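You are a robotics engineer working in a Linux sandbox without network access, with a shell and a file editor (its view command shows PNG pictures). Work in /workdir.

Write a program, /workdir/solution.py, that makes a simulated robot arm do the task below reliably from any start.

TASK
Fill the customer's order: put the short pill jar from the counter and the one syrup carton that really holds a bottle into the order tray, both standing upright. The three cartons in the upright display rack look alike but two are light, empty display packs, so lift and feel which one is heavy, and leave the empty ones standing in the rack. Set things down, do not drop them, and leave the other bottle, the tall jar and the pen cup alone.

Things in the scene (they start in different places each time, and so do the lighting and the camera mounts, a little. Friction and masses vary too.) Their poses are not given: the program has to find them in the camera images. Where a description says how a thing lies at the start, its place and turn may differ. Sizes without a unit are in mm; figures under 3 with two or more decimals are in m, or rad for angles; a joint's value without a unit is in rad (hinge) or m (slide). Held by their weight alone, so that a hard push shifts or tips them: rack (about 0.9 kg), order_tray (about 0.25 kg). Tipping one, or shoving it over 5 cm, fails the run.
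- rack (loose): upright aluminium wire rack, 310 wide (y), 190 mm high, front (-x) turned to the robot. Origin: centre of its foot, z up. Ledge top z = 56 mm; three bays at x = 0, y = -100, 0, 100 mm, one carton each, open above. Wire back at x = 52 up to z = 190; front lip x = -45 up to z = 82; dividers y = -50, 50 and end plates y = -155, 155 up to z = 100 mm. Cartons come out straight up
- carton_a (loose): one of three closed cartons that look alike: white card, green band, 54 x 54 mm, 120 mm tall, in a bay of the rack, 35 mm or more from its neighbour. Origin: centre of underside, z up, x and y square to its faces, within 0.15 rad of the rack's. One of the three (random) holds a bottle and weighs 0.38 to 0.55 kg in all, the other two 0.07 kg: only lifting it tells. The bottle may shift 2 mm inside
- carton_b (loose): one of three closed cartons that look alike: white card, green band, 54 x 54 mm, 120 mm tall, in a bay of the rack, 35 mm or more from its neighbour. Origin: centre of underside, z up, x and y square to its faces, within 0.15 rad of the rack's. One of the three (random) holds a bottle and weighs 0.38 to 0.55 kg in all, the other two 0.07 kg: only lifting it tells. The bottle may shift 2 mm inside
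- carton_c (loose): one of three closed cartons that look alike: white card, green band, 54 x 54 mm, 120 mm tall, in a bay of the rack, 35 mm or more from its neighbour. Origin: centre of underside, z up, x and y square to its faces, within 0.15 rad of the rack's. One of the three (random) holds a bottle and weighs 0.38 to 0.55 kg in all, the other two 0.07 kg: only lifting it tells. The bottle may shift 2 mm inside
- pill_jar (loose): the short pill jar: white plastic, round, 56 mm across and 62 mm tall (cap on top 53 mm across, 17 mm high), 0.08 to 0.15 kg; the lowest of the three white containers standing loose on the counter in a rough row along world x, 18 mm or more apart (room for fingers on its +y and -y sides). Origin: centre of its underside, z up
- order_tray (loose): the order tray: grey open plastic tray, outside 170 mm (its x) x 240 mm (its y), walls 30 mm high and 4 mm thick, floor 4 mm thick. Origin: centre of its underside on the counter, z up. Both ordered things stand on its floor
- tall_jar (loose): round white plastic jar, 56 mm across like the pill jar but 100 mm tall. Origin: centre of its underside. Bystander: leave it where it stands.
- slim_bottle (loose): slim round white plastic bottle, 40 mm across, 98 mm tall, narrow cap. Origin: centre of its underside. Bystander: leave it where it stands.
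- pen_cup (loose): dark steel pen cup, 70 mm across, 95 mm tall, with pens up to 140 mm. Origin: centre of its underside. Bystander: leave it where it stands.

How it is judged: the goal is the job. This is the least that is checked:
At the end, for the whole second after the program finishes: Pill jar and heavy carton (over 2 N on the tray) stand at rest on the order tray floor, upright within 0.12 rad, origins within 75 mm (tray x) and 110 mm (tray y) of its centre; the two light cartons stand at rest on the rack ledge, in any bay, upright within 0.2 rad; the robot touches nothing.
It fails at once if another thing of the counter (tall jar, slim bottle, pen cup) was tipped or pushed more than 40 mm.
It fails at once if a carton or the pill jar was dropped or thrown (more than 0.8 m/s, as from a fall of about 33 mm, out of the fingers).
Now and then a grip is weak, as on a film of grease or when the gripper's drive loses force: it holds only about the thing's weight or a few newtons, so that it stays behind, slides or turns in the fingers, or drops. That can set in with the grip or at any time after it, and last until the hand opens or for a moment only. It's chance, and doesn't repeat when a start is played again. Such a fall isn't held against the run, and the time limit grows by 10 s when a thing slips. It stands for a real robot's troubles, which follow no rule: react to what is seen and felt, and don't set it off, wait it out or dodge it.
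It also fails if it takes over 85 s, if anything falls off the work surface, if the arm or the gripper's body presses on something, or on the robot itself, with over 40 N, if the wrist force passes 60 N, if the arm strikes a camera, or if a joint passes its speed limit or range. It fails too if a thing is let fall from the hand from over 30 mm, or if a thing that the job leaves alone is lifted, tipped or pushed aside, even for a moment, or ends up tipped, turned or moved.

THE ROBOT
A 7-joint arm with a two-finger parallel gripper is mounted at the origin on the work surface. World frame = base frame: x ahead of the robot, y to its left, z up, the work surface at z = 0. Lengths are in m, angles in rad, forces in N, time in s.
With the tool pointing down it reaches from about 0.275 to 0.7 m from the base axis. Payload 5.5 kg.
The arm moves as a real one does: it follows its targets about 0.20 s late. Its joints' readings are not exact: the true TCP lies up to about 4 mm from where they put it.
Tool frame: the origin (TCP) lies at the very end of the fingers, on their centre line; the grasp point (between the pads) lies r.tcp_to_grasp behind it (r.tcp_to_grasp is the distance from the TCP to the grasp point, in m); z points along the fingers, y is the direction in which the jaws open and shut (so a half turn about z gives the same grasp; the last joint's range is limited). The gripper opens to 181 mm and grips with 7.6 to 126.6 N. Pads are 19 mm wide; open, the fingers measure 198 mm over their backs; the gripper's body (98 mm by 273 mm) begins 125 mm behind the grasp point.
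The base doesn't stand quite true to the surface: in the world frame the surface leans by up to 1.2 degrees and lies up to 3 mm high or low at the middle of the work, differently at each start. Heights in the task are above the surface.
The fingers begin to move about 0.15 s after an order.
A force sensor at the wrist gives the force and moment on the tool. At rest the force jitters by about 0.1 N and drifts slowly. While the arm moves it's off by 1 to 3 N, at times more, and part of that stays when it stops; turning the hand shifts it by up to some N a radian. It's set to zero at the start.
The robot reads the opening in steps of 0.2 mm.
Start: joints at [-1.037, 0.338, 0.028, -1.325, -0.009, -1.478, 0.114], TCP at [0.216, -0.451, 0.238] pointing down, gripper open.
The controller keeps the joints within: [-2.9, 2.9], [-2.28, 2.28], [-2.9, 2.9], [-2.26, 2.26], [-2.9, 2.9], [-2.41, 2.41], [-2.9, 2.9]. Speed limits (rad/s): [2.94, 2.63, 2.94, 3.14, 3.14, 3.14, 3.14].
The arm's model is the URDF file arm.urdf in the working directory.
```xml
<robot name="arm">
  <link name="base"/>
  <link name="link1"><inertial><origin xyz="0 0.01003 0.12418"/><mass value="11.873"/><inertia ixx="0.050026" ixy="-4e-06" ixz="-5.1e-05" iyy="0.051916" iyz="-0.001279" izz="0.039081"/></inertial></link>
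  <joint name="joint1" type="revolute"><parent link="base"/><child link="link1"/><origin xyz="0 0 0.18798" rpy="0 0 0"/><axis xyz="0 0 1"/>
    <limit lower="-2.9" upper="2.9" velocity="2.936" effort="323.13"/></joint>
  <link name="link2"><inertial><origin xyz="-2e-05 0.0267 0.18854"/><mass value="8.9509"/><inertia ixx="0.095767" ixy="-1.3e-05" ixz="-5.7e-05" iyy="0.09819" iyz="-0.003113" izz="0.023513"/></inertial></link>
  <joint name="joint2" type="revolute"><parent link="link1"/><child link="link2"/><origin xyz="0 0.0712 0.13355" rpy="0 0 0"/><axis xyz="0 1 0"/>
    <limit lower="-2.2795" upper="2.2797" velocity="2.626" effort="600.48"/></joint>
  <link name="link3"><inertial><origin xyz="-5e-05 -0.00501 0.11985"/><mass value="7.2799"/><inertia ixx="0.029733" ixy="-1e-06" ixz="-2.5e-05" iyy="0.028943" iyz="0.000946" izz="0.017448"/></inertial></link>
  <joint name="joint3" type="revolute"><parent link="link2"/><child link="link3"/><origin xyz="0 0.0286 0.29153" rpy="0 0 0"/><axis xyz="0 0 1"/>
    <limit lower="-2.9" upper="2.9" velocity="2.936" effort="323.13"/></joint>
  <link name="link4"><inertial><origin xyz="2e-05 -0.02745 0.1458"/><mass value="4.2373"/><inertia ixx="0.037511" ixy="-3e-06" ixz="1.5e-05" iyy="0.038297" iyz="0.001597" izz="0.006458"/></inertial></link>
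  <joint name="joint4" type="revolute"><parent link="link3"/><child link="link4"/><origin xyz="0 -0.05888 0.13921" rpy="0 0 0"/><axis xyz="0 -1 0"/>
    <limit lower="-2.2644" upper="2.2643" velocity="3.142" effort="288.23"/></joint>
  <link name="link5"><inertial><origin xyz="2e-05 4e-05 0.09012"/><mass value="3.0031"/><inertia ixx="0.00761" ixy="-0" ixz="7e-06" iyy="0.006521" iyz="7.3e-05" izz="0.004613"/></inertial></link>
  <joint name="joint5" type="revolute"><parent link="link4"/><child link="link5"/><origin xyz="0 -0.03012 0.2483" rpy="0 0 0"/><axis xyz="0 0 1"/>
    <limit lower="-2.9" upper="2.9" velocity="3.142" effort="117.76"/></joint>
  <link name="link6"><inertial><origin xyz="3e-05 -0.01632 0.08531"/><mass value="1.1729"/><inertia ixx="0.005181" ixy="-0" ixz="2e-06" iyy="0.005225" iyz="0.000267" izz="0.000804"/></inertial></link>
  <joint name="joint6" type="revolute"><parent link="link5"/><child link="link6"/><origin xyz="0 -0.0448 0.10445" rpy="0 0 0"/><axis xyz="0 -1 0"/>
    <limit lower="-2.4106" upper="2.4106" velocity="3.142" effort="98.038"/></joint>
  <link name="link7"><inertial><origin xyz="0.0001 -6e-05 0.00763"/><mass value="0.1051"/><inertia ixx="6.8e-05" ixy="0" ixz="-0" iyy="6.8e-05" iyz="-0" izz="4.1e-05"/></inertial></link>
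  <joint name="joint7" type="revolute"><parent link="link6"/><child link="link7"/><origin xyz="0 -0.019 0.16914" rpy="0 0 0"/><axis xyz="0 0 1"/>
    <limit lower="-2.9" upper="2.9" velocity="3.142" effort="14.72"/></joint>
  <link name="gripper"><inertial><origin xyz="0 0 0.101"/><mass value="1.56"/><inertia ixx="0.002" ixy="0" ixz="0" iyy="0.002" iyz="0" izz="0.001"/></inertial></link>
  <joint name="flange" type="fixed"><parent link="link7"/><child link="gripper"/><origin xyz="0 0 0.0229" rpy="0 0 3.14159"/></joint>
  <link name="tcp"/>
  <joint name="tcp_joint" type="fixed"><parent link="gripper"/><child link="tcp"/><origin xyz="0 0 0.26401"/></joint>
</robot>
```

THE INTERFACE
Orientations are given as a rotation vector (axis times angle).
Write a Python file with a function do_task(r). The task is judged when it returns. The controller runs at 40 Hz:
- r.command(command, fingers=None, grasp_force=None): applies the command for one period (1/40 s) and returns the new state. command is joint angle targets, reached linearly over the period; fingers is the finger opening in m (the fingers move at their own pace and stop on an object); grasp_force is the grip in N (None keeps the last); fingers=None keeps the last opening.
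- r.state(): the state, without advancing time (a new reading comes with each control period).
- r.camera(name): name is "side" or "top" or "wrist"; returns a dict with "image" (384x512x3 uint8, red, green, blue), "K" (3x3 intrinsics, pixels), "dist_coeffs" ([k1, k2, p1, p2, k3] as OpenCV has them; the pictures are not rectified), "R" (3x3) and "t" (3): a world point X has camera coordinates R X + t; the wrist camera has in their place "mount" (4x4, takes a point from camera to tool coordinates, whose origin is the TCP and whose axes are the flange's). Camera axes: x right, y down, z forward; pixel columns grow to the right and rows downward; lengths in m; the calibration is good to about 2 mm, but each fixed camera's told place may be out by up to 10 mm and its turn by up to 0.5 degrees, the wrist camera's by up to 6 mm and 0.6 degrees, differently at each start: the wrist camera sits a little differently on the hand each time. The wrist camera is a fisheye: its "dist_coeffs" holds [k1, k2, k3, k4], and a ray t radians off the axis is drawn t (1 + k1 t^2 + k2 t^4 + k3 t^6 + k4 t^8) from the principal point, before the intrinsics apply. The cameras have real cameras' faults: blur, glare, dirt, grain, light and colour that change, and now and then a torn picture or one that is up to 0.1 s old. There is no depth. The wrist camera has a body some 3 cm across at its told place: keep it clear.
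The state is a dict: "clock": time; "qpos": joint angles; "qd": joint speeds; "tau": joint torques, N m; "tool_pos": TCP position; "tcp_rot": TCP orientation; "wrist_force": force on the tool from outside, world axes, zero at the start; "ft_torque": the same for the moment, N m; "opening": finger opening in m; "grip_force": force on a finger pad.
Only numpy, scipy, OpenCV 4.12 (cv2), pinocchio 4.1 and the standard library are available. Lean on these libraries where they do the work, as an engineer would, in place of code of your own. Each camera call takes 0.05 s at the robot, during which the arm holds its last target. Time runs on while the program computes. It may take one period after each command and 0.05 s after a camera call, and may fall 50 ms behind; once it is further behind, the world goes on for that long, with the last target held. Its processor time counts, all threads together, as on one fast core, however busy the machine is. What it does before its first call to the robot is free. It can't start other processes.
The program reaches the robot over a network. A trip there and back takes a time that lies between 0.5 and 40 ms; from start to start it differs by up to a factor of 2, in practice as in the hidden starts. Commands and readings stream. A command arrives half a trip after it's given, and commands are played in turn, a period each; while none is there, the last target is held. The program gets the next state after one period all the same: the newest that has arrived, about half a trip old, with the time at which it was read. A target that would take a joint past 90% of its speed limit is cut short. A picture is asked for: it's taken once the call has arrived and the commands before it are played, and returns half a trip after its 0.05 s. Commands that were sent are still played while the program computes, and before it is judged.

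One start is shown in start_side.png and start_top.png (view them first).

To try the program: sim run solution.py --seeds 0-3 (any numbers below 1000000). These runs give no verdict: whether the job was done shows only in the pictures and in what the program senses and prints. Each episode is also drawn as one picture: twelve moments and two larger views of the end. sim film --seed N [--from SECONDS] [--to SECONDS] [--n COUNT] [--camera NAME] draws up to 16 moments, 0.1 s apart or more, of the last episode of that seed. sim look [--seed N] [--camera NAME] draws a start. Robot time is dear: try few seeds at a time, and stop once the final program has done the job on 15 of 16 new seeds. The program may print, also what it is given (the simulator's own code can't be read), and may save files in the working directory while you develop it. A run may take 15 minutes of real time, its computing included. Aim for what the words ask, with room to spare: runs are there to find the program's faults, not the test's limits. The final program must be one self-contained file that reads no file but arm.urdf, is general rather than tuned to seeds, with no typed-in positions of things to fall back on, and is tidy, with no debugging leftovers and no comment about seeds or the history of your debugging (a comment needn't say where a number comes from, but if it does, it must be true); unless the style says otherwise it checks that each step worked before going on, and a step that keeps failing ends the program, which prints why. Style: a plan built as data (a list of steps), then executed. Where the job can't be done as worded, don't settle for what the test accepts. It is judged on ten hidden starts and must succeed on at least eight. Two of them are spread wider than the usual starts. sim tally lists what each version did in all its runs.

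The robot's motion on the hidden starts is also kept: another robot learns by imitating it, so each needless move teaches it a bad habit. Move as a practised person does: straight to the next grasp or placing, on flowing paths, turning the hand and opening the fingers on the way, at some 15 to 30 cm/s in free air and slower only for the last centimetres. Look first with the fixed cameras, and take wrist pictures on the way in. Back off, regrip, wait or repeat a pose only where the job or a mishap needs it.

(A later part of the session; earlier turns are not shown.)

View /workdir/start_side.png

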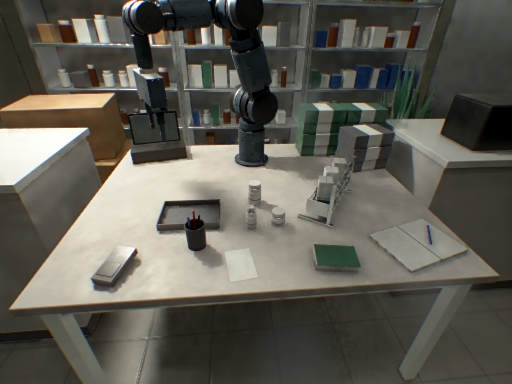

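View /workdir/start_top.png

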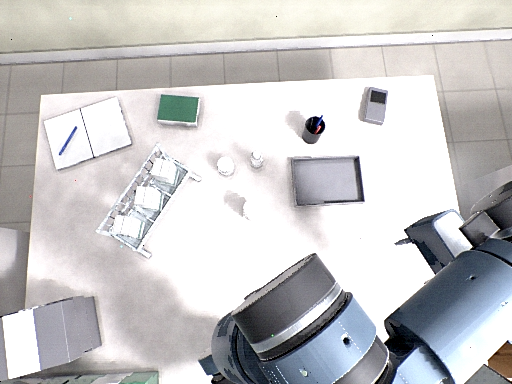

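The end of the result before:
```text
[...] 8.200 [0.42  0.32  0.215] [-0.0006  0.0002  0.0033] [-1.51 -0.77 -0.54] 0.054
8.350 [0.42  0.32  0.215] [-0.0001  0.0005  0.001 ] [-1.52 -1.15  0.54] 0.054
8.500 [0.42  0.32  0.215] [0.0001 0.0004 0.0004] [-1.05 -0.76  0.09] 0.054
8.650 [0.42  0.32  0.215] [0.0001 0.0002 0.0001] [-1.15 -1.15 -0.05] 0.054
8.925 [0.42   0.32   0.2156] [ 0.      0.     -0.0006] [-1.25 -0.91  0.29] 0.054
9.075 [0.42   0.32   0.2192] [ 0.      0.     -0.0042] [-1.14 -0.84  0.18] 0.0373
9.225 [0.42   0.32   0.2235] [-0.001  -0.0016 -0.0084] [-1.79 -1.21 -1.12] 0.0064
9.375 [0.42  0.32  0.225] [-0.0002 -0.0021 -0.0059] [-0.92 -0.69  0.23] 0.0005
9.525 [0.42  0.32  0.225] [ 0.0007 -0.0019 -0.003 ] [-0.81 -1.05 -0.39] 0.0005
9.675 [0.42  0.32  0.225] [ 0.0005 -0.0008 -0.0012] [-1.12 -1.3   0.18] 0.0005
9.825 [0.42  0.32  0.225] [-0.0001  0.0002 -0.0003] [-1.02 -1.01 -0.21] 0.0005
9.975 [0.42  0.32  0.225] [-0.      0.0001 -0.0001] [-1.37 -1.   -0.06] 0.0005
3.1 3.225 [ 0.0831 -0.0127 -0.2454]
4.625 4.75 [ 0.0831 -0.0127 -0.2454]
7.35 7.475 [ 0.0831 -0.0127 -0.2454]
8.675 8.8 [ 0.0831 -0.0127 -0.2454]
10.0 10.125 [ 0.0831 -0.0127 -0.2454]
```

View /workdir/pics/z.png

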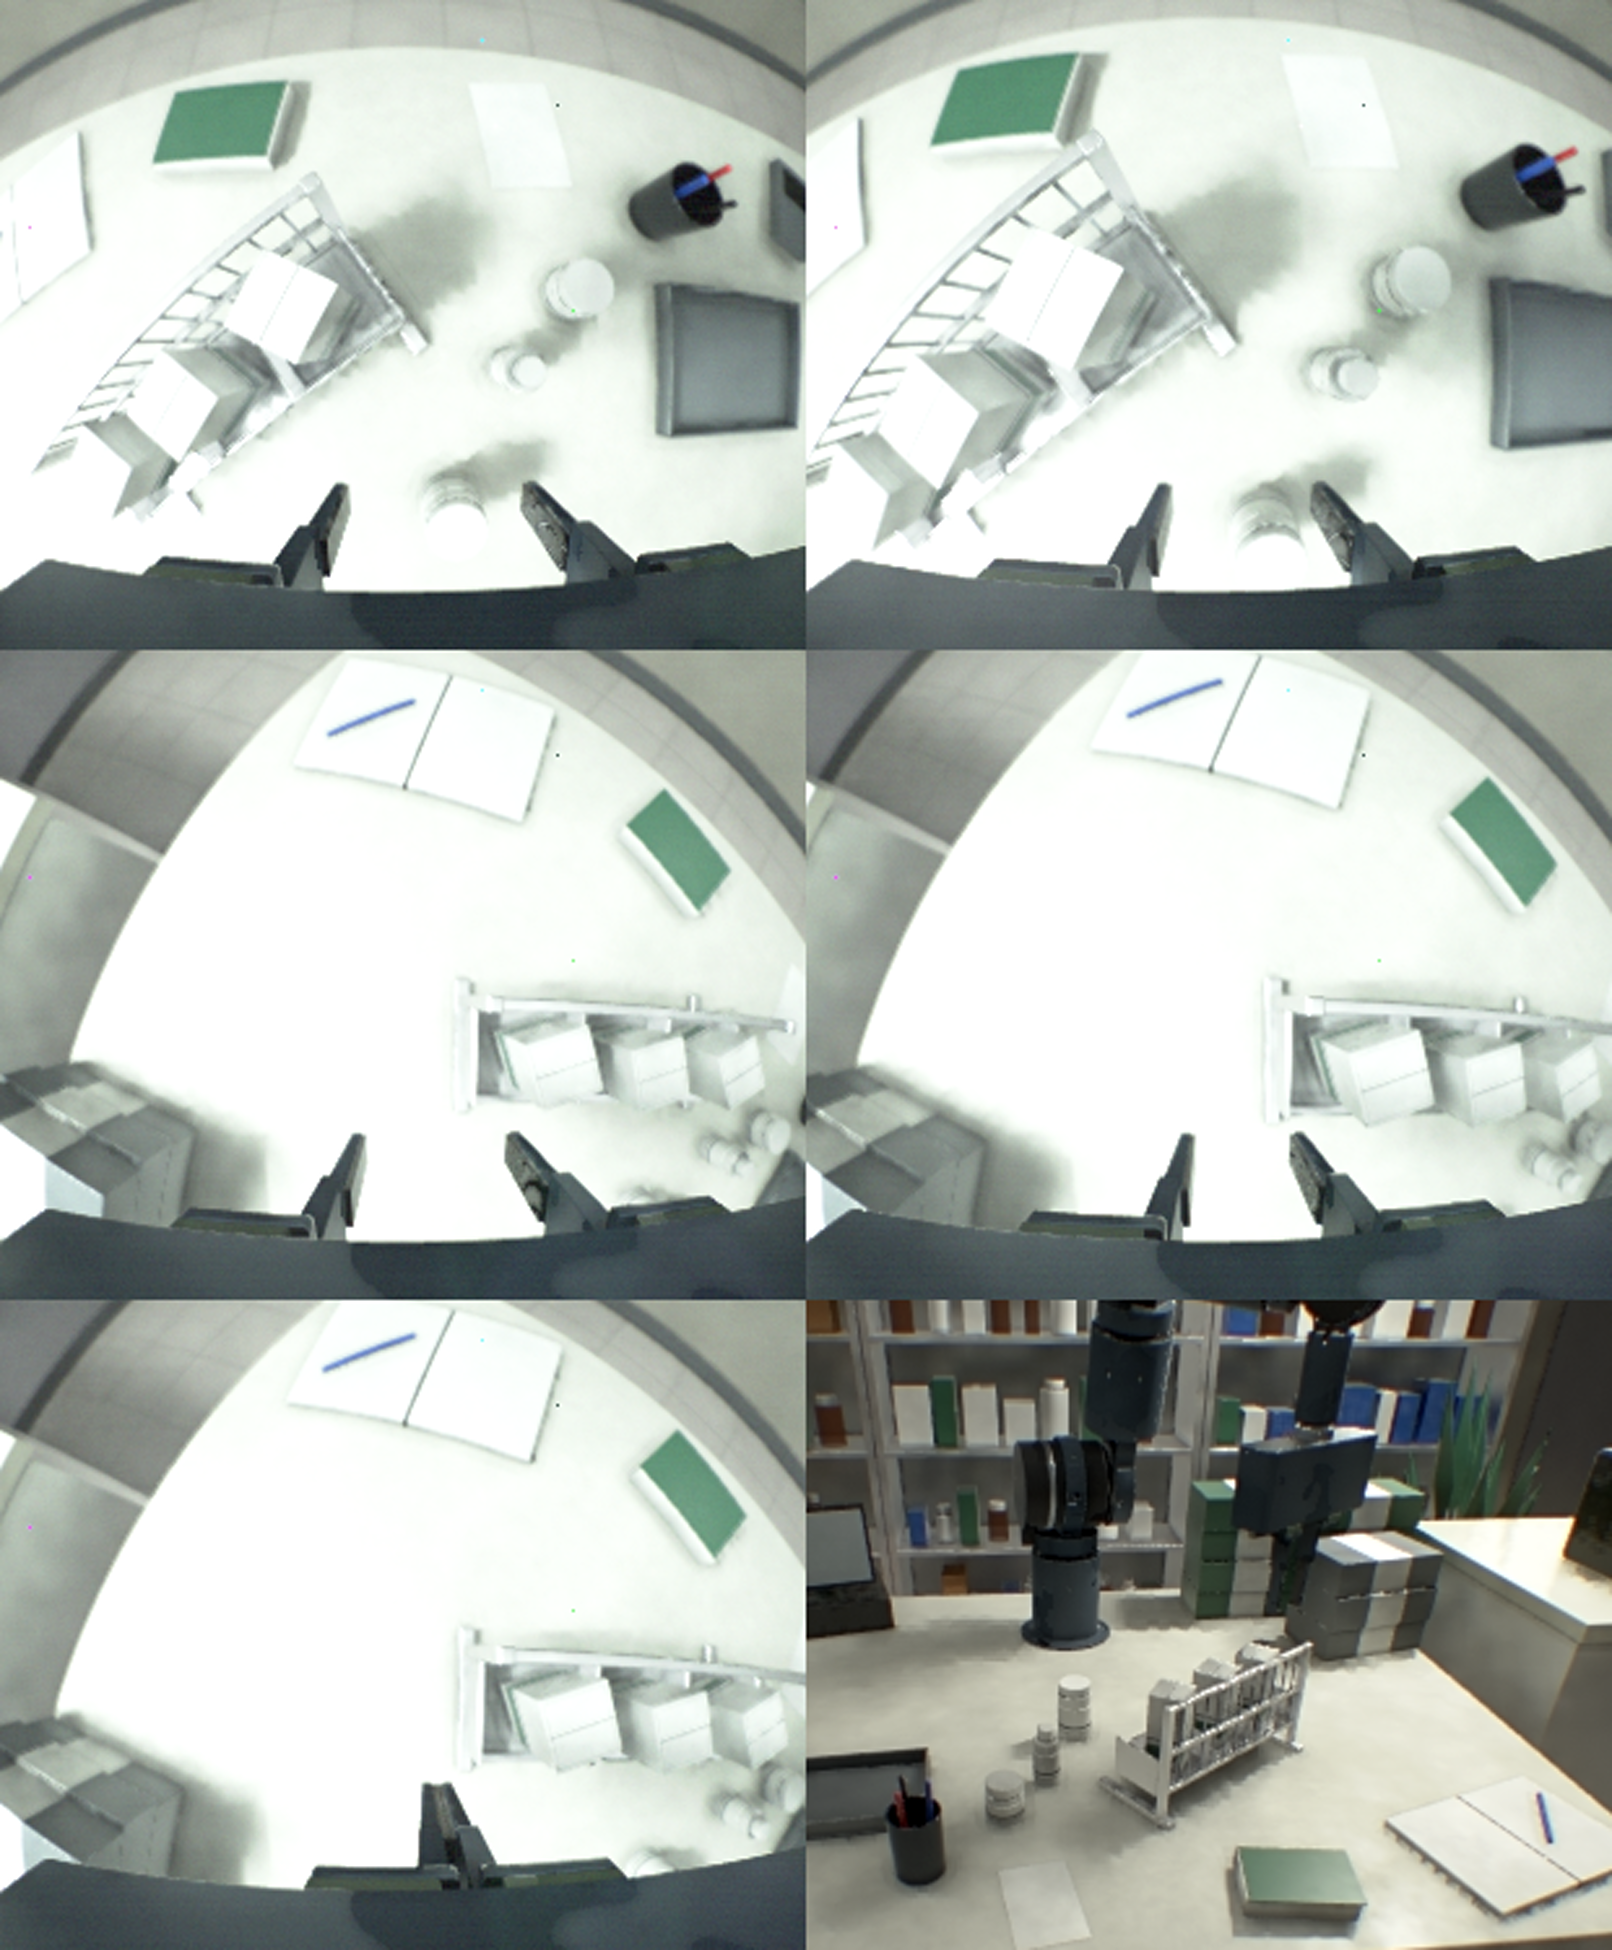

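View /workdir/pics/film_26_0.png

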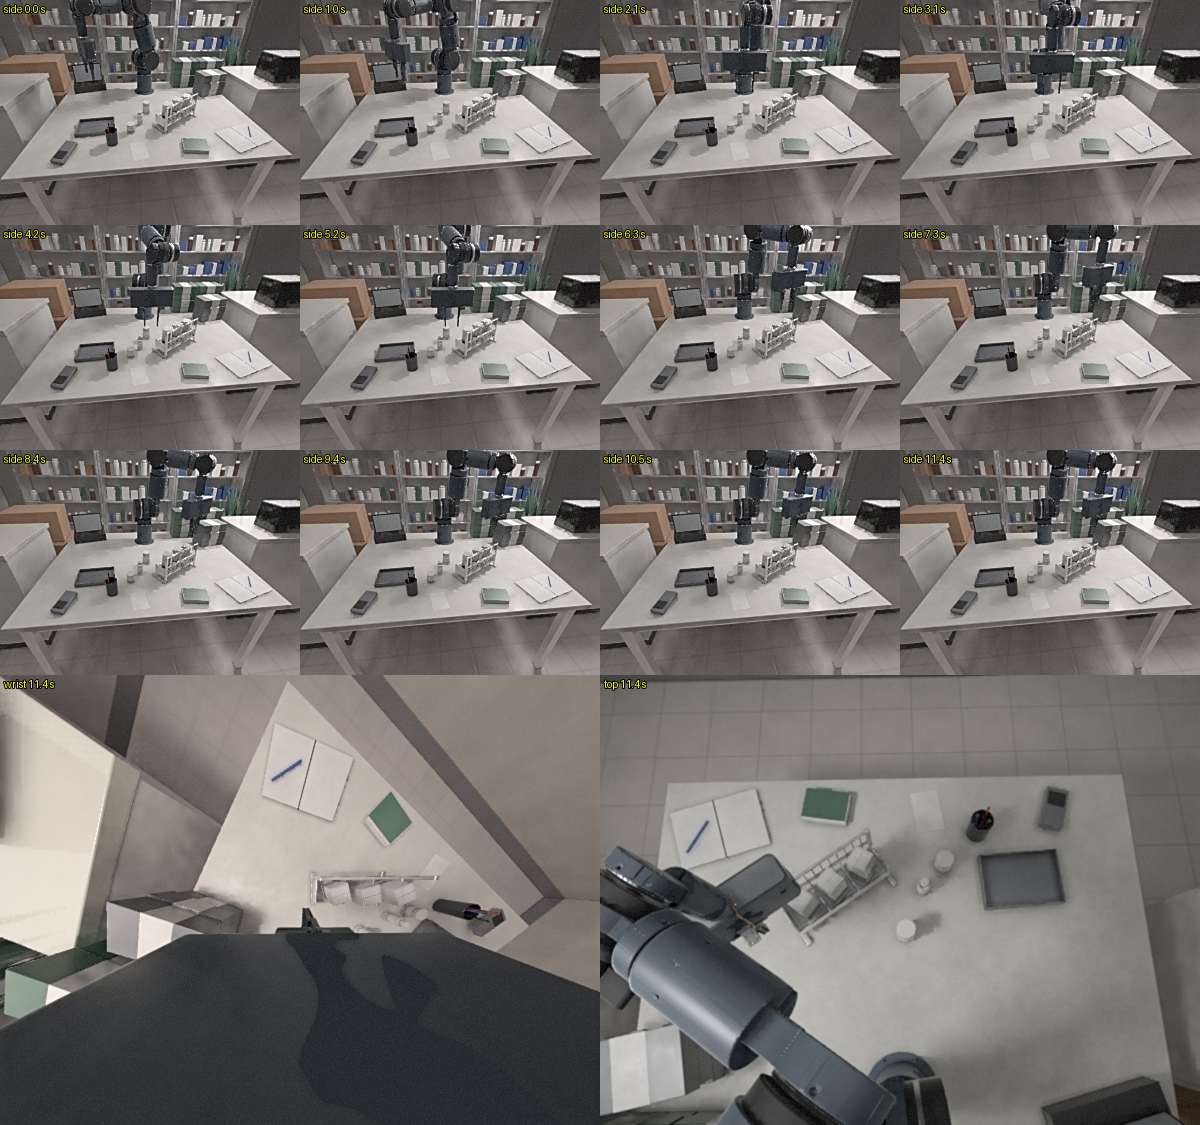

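```bash
cd /workdir; cat > v3.py <<'E'
import pickle,glob,cv2,numpy as np
D=[pickle.load(open(f,'rb')) for f in sorted(glob.glob('data/p_*'))]
def grid(I,n): return np.vstack([np.hstack(I[i:i+n]) for i in range(0,len(I),n)])
cv2.imwrite('pics/z.png',cv2.resize(grid([d['wrist'][0]['image'][170:270,120:420] for d in D],4),None,fx=1.6,fy=1.6,interpolation=cv2.INTER_CUBIC)[...,::-1])
cv2.imwrite('pics/z2.png',cv2.resize(grid([d['top'][0]['image'][80:290,70:410] for d in D],4),None,fx=1.4,fy=1.4,interpolation=cv2.INTER_CUBIC)[...,::-1])
cv2.imwrite('pics/z3.png',cv2.resize(grid([d['side'][0]['image'][130:270,120:390] for d in D],4),None,fx=1.8,fy=1.8,interpolation=cv2.INTER_CUBIC)[...,::-1])
for d in D[:6]: print(d['wrist'][0]['mount'][:3].round(4).ravel(),d['wrist'][0]['K'].ravel()[[0,2,4,5]])
E
python3 v3.py
```

View /workdir/pics/z.png

View /workdir/pics/z2.png

View /workdir/pics/z3.png

```text
[ 1.000e-04 -9.737e-01 -2.278e-01  8.310e-02  1.000e+00  4.000e-04
 -1.100e-03 -1.270e-02  1.200e-03 -2.278e-01  9.737e-01 -2.454e-01] [171.144 267.636 171.44  191.804]
[ 1.000e-04 -9.737e-01 -2.278e-01  8.310e-02  1.000e+00  4.000e-04
 -1.100e-03 -1.270e-02  1.200e-03 -2.278e-01  9.737e-01 -2.454e-01] [171.144 267.636 171.44  191.804]
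[ 1.000e-04 -9.737e-01 -2.278e-01  8.310e-02  1.000e+00  4.000e-04
 -1.100e-03 -1.270e-02  1.200e-03 -2.278e-01  9.737e-01 -2.454e-01] [171.144 267.636 171.44  191.804]
[ 1.000e-04 -9.737e-01 -2.278e-01  8.310e-02  1.000e+00  4.000e-04
 -1.100e-03 -1.270e-02  1.200e-03 -2.278e-01  9.737e-01 -2.454e-01] [171.144 267.636 171.44  191.804]
[ 1.000e-04 -9.737e-01 -2.278e-01  8.310e-02  1.000e+00  4.000e-04
 -1.100e-03 -1.270e-02  1.200e-03 -2.278e-01  9.737e-01 -2.454e-01] [171.144 267.636 171.44  191.804]
[ 1.000e-04 -9.737e-01 -2.278e-01  8.310e-02  1.000e+00  4.000e-04
 -1.100e-03 -1.270e-02  1.200e-03 -2.278e-01  9.737e-01 -2.454e-01] [171.144 267.636 171.44  191.804]
```

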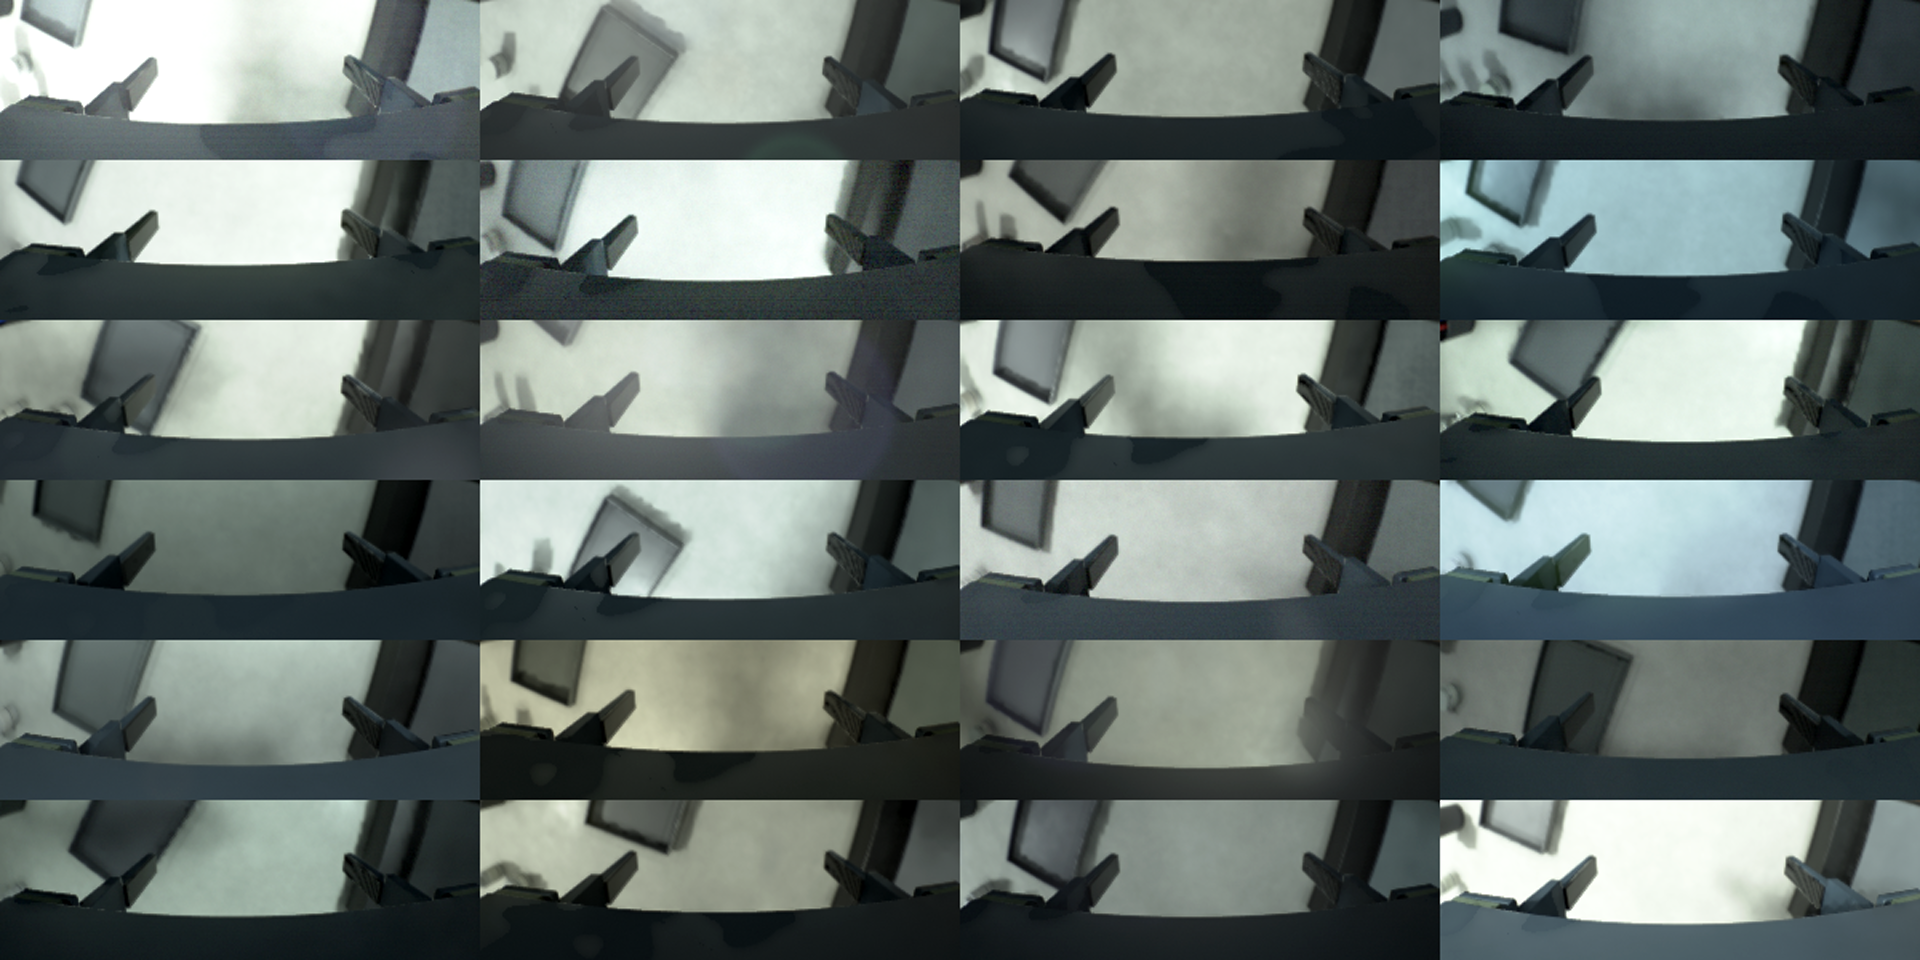

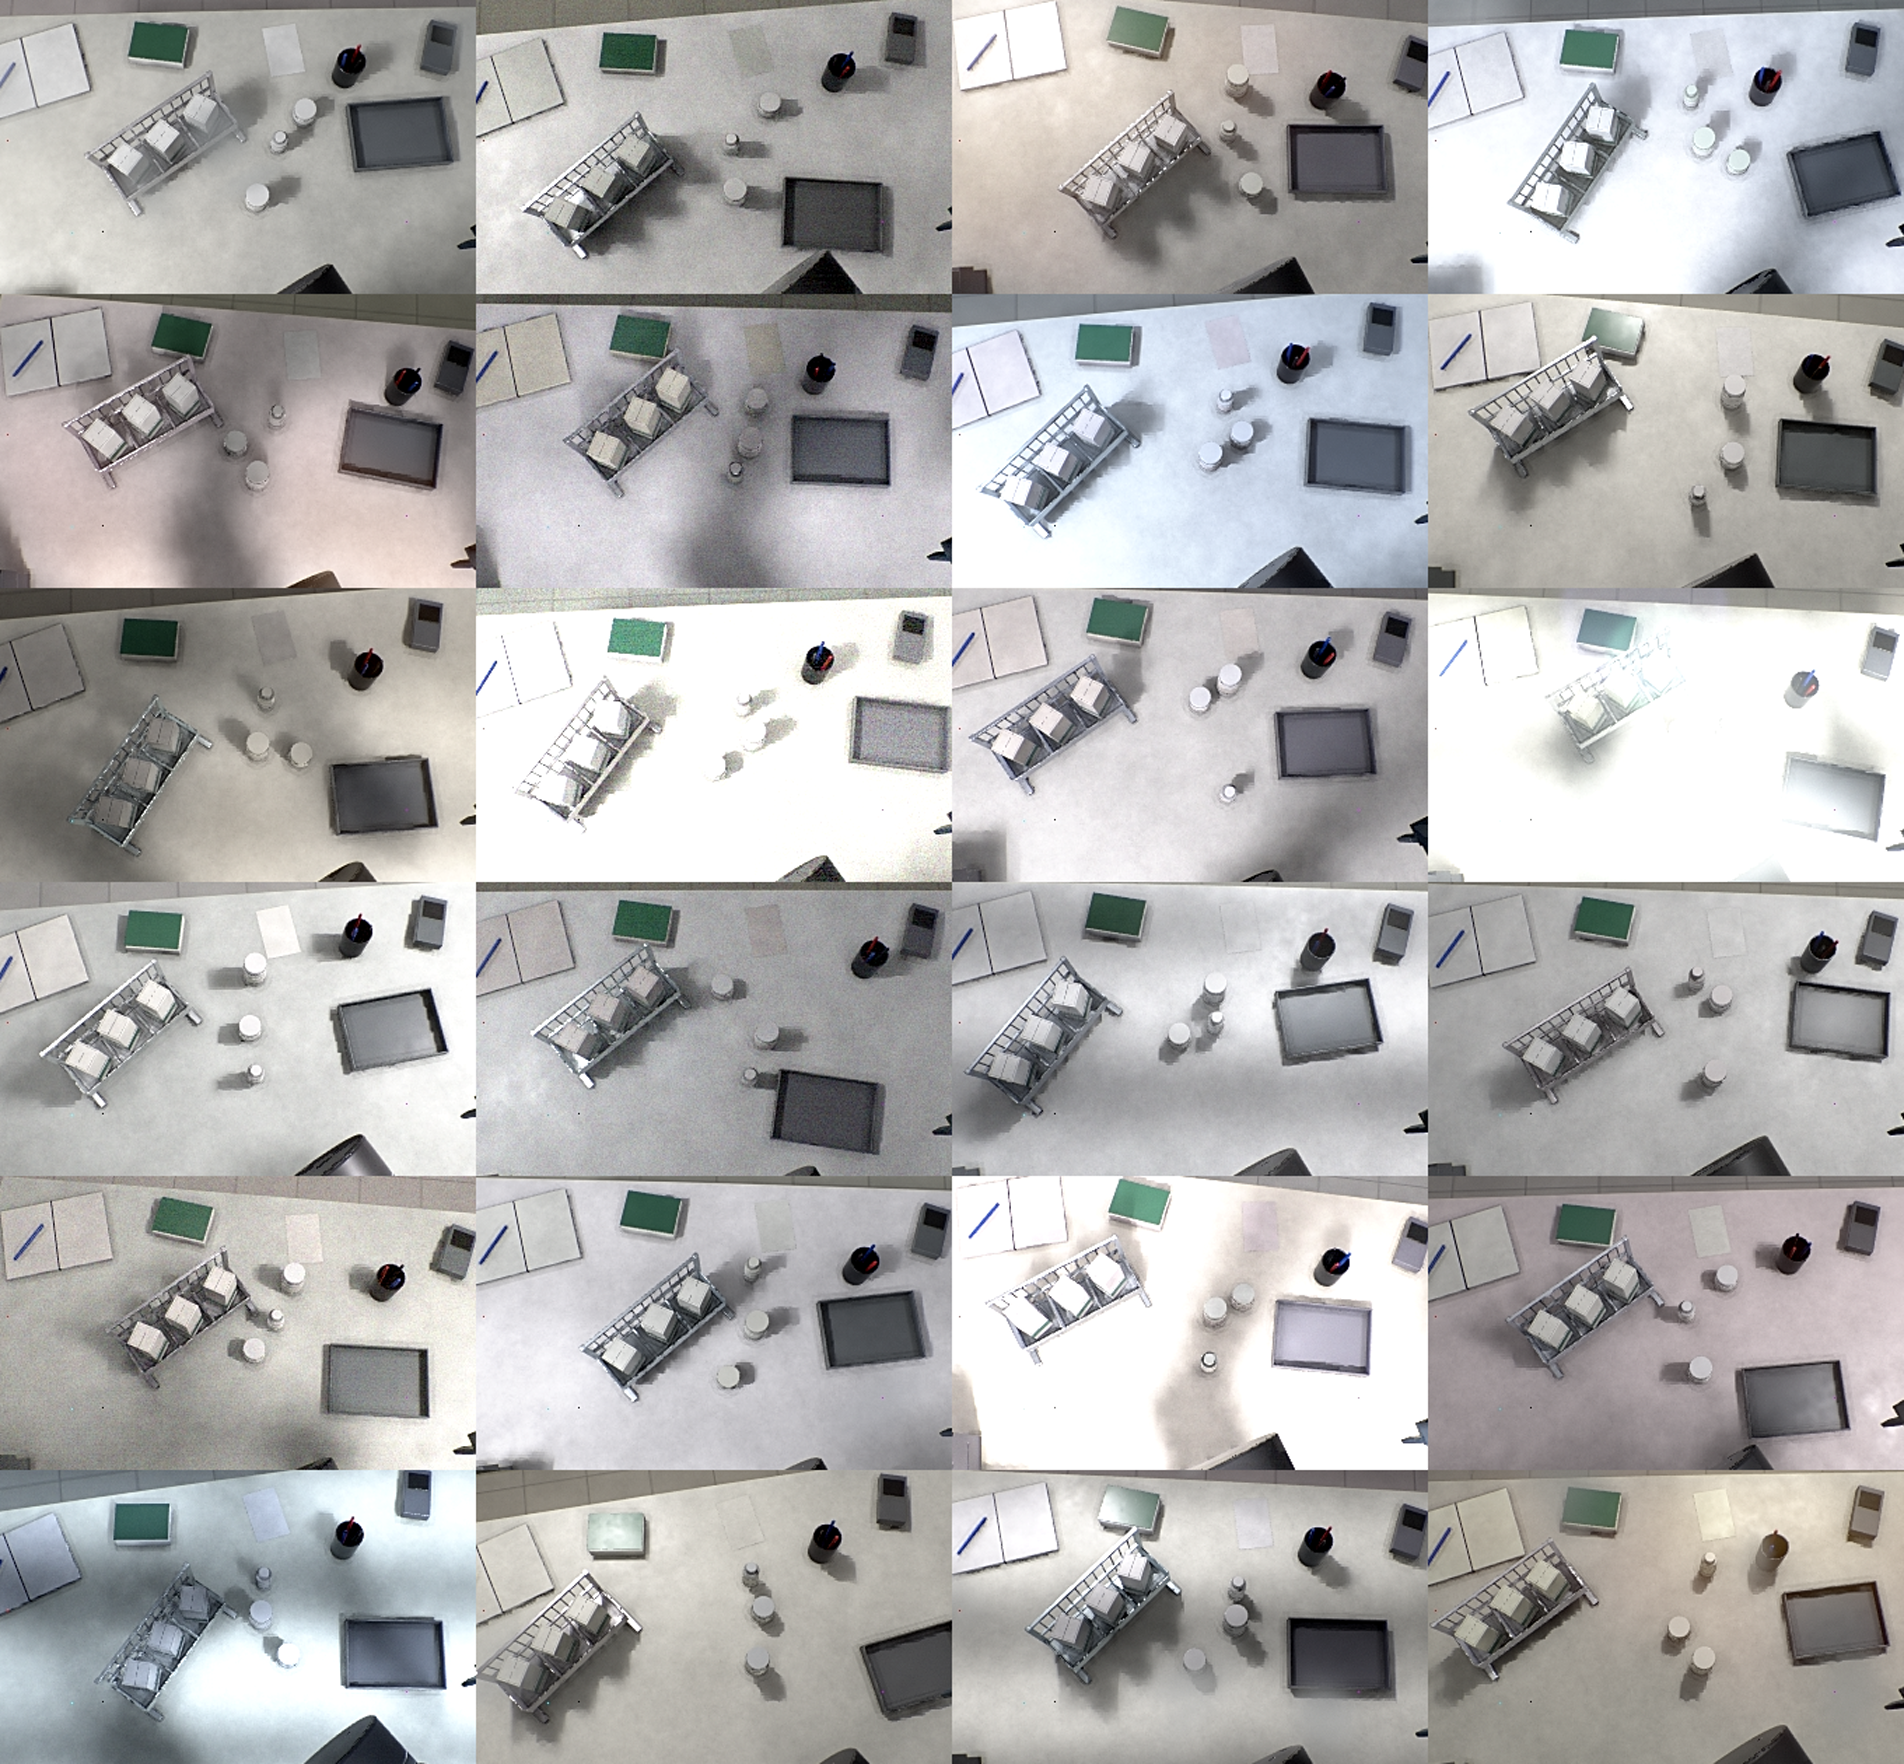

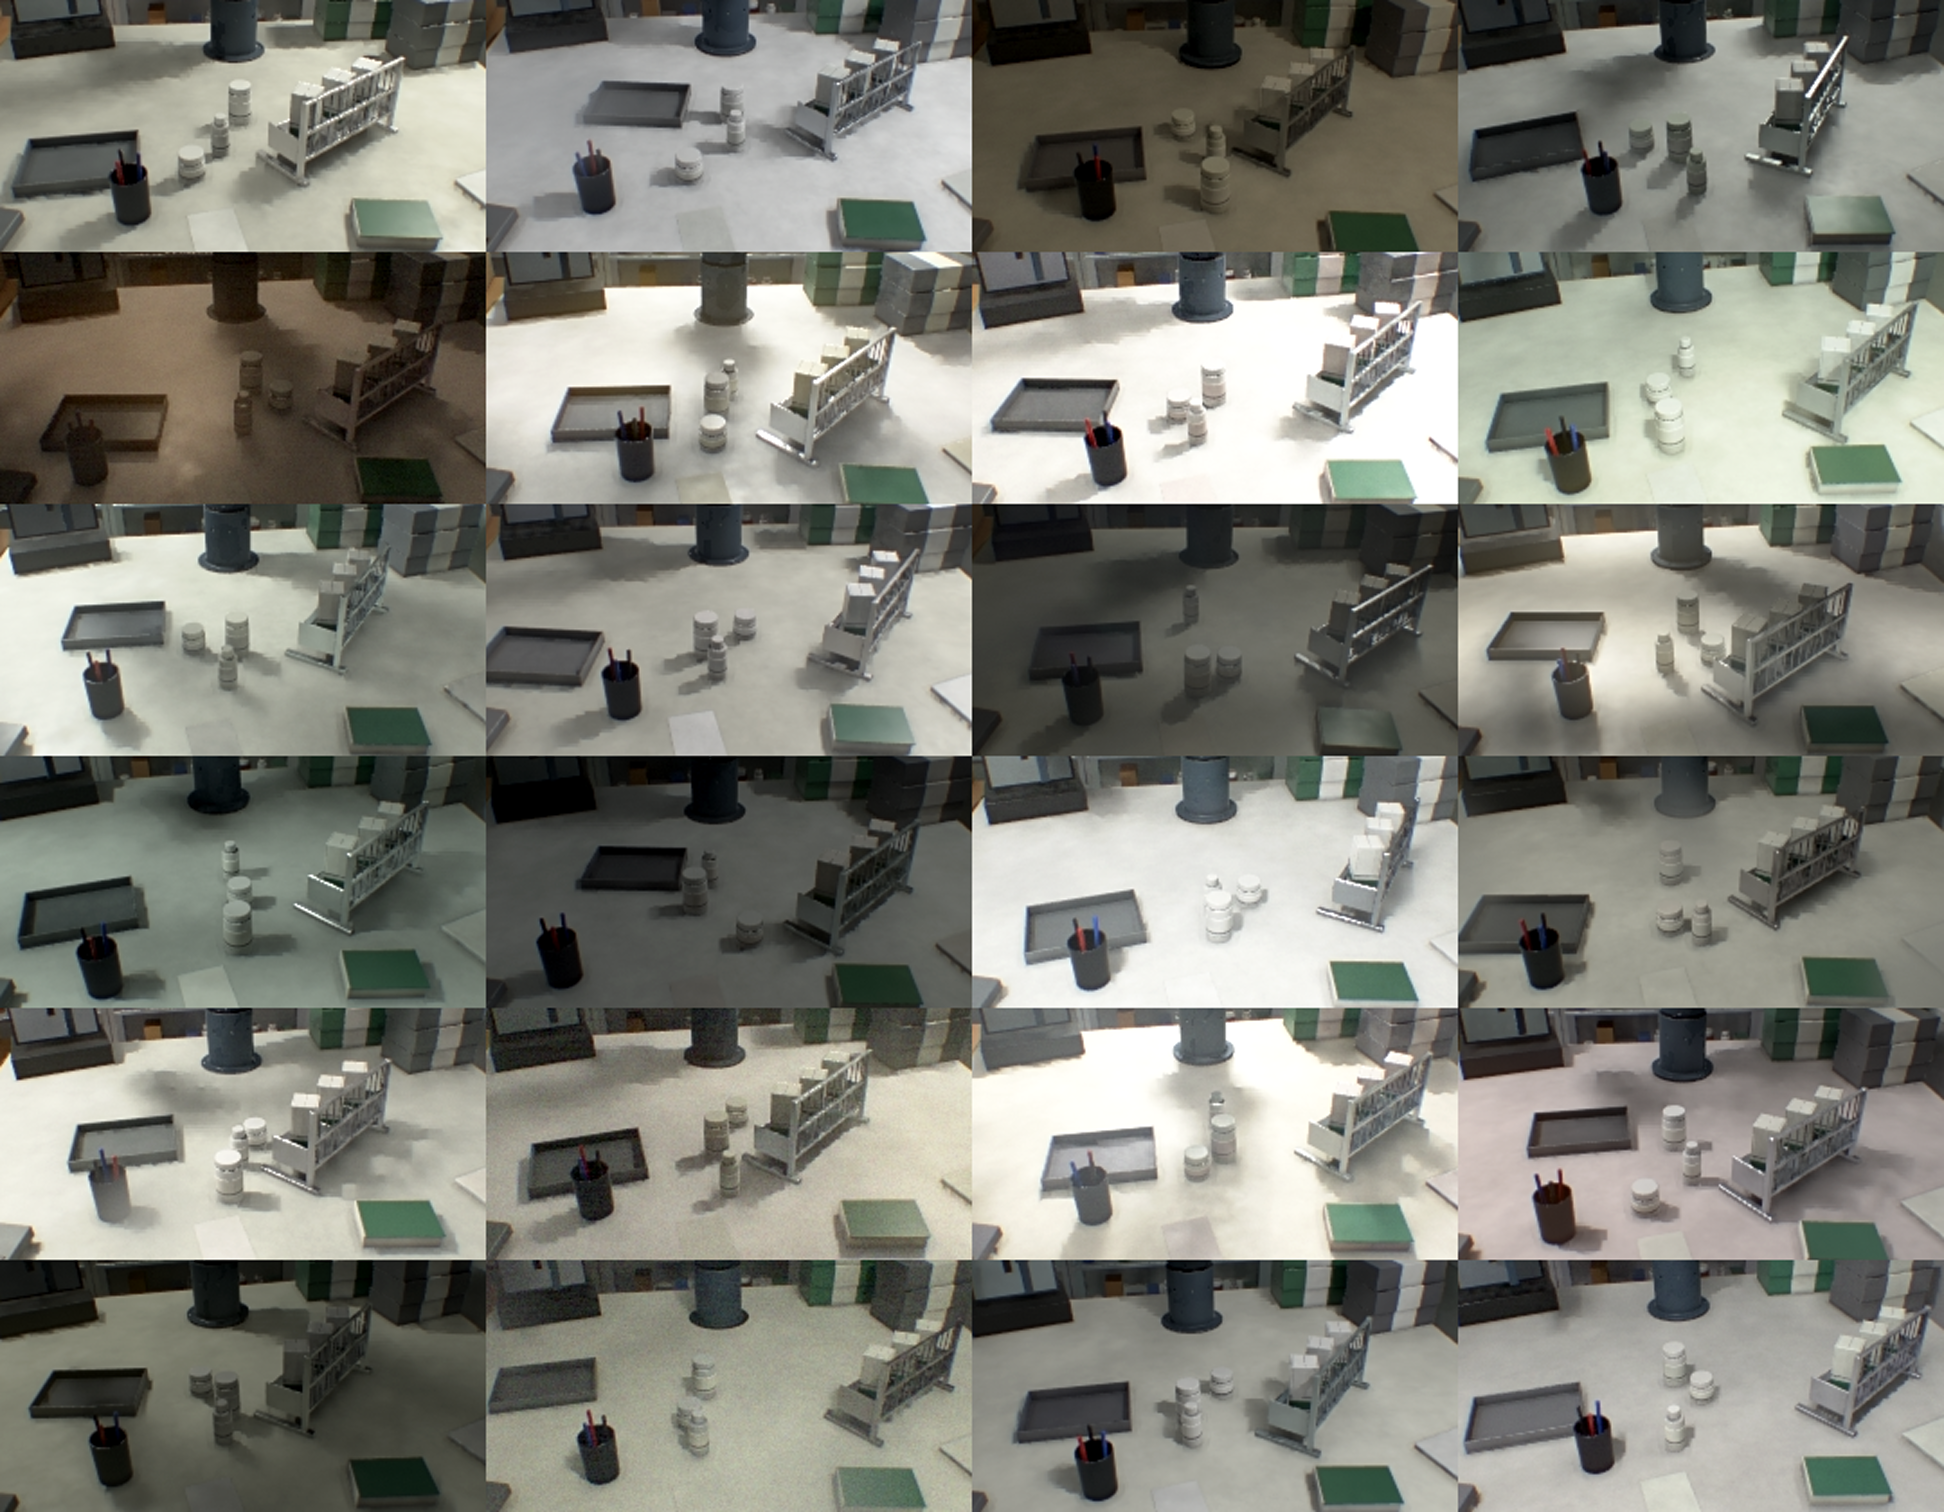

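```bash
cd /workdir; cat > v3.py <<'E'
import pickle,glob,cv2,numpy as np
D=[pickle.load(open(f,'rb')) for f in sorted(glob.glob('data/p_*'))]
def av(d,n): return np.mean([c['image'] for c in d[n]],0)
def nm(I): return np.clip((I-I.min())/(I.max()-I.min())*255,0,255).astype(np.uint8)
I=[nm(av(D[0],'side')[150:245,210:350]),nm(av(D[19],'side')[150:255,220:360][10:]),nm(av(D[12],'top')[125:245,90:270]),nm(av(D[10],'top')[115:235,75:255])]
I=[cv2.resize(i,(900,600),interpolation=cv2.INTER_CUBIC) for i in I]
cv2.imwrite('pics/z.png',np.vstack([np.hstack(I[:2]),np.hstack(I[2:])])[...,::-1])
E
python3 v3.py; sim film --seed 0 --from 4.5 --to 8.6 --n 2 --camera side
```

View /workdir/pics/z.png

```text
picture: /workdir/pics/part_0_0.png
```

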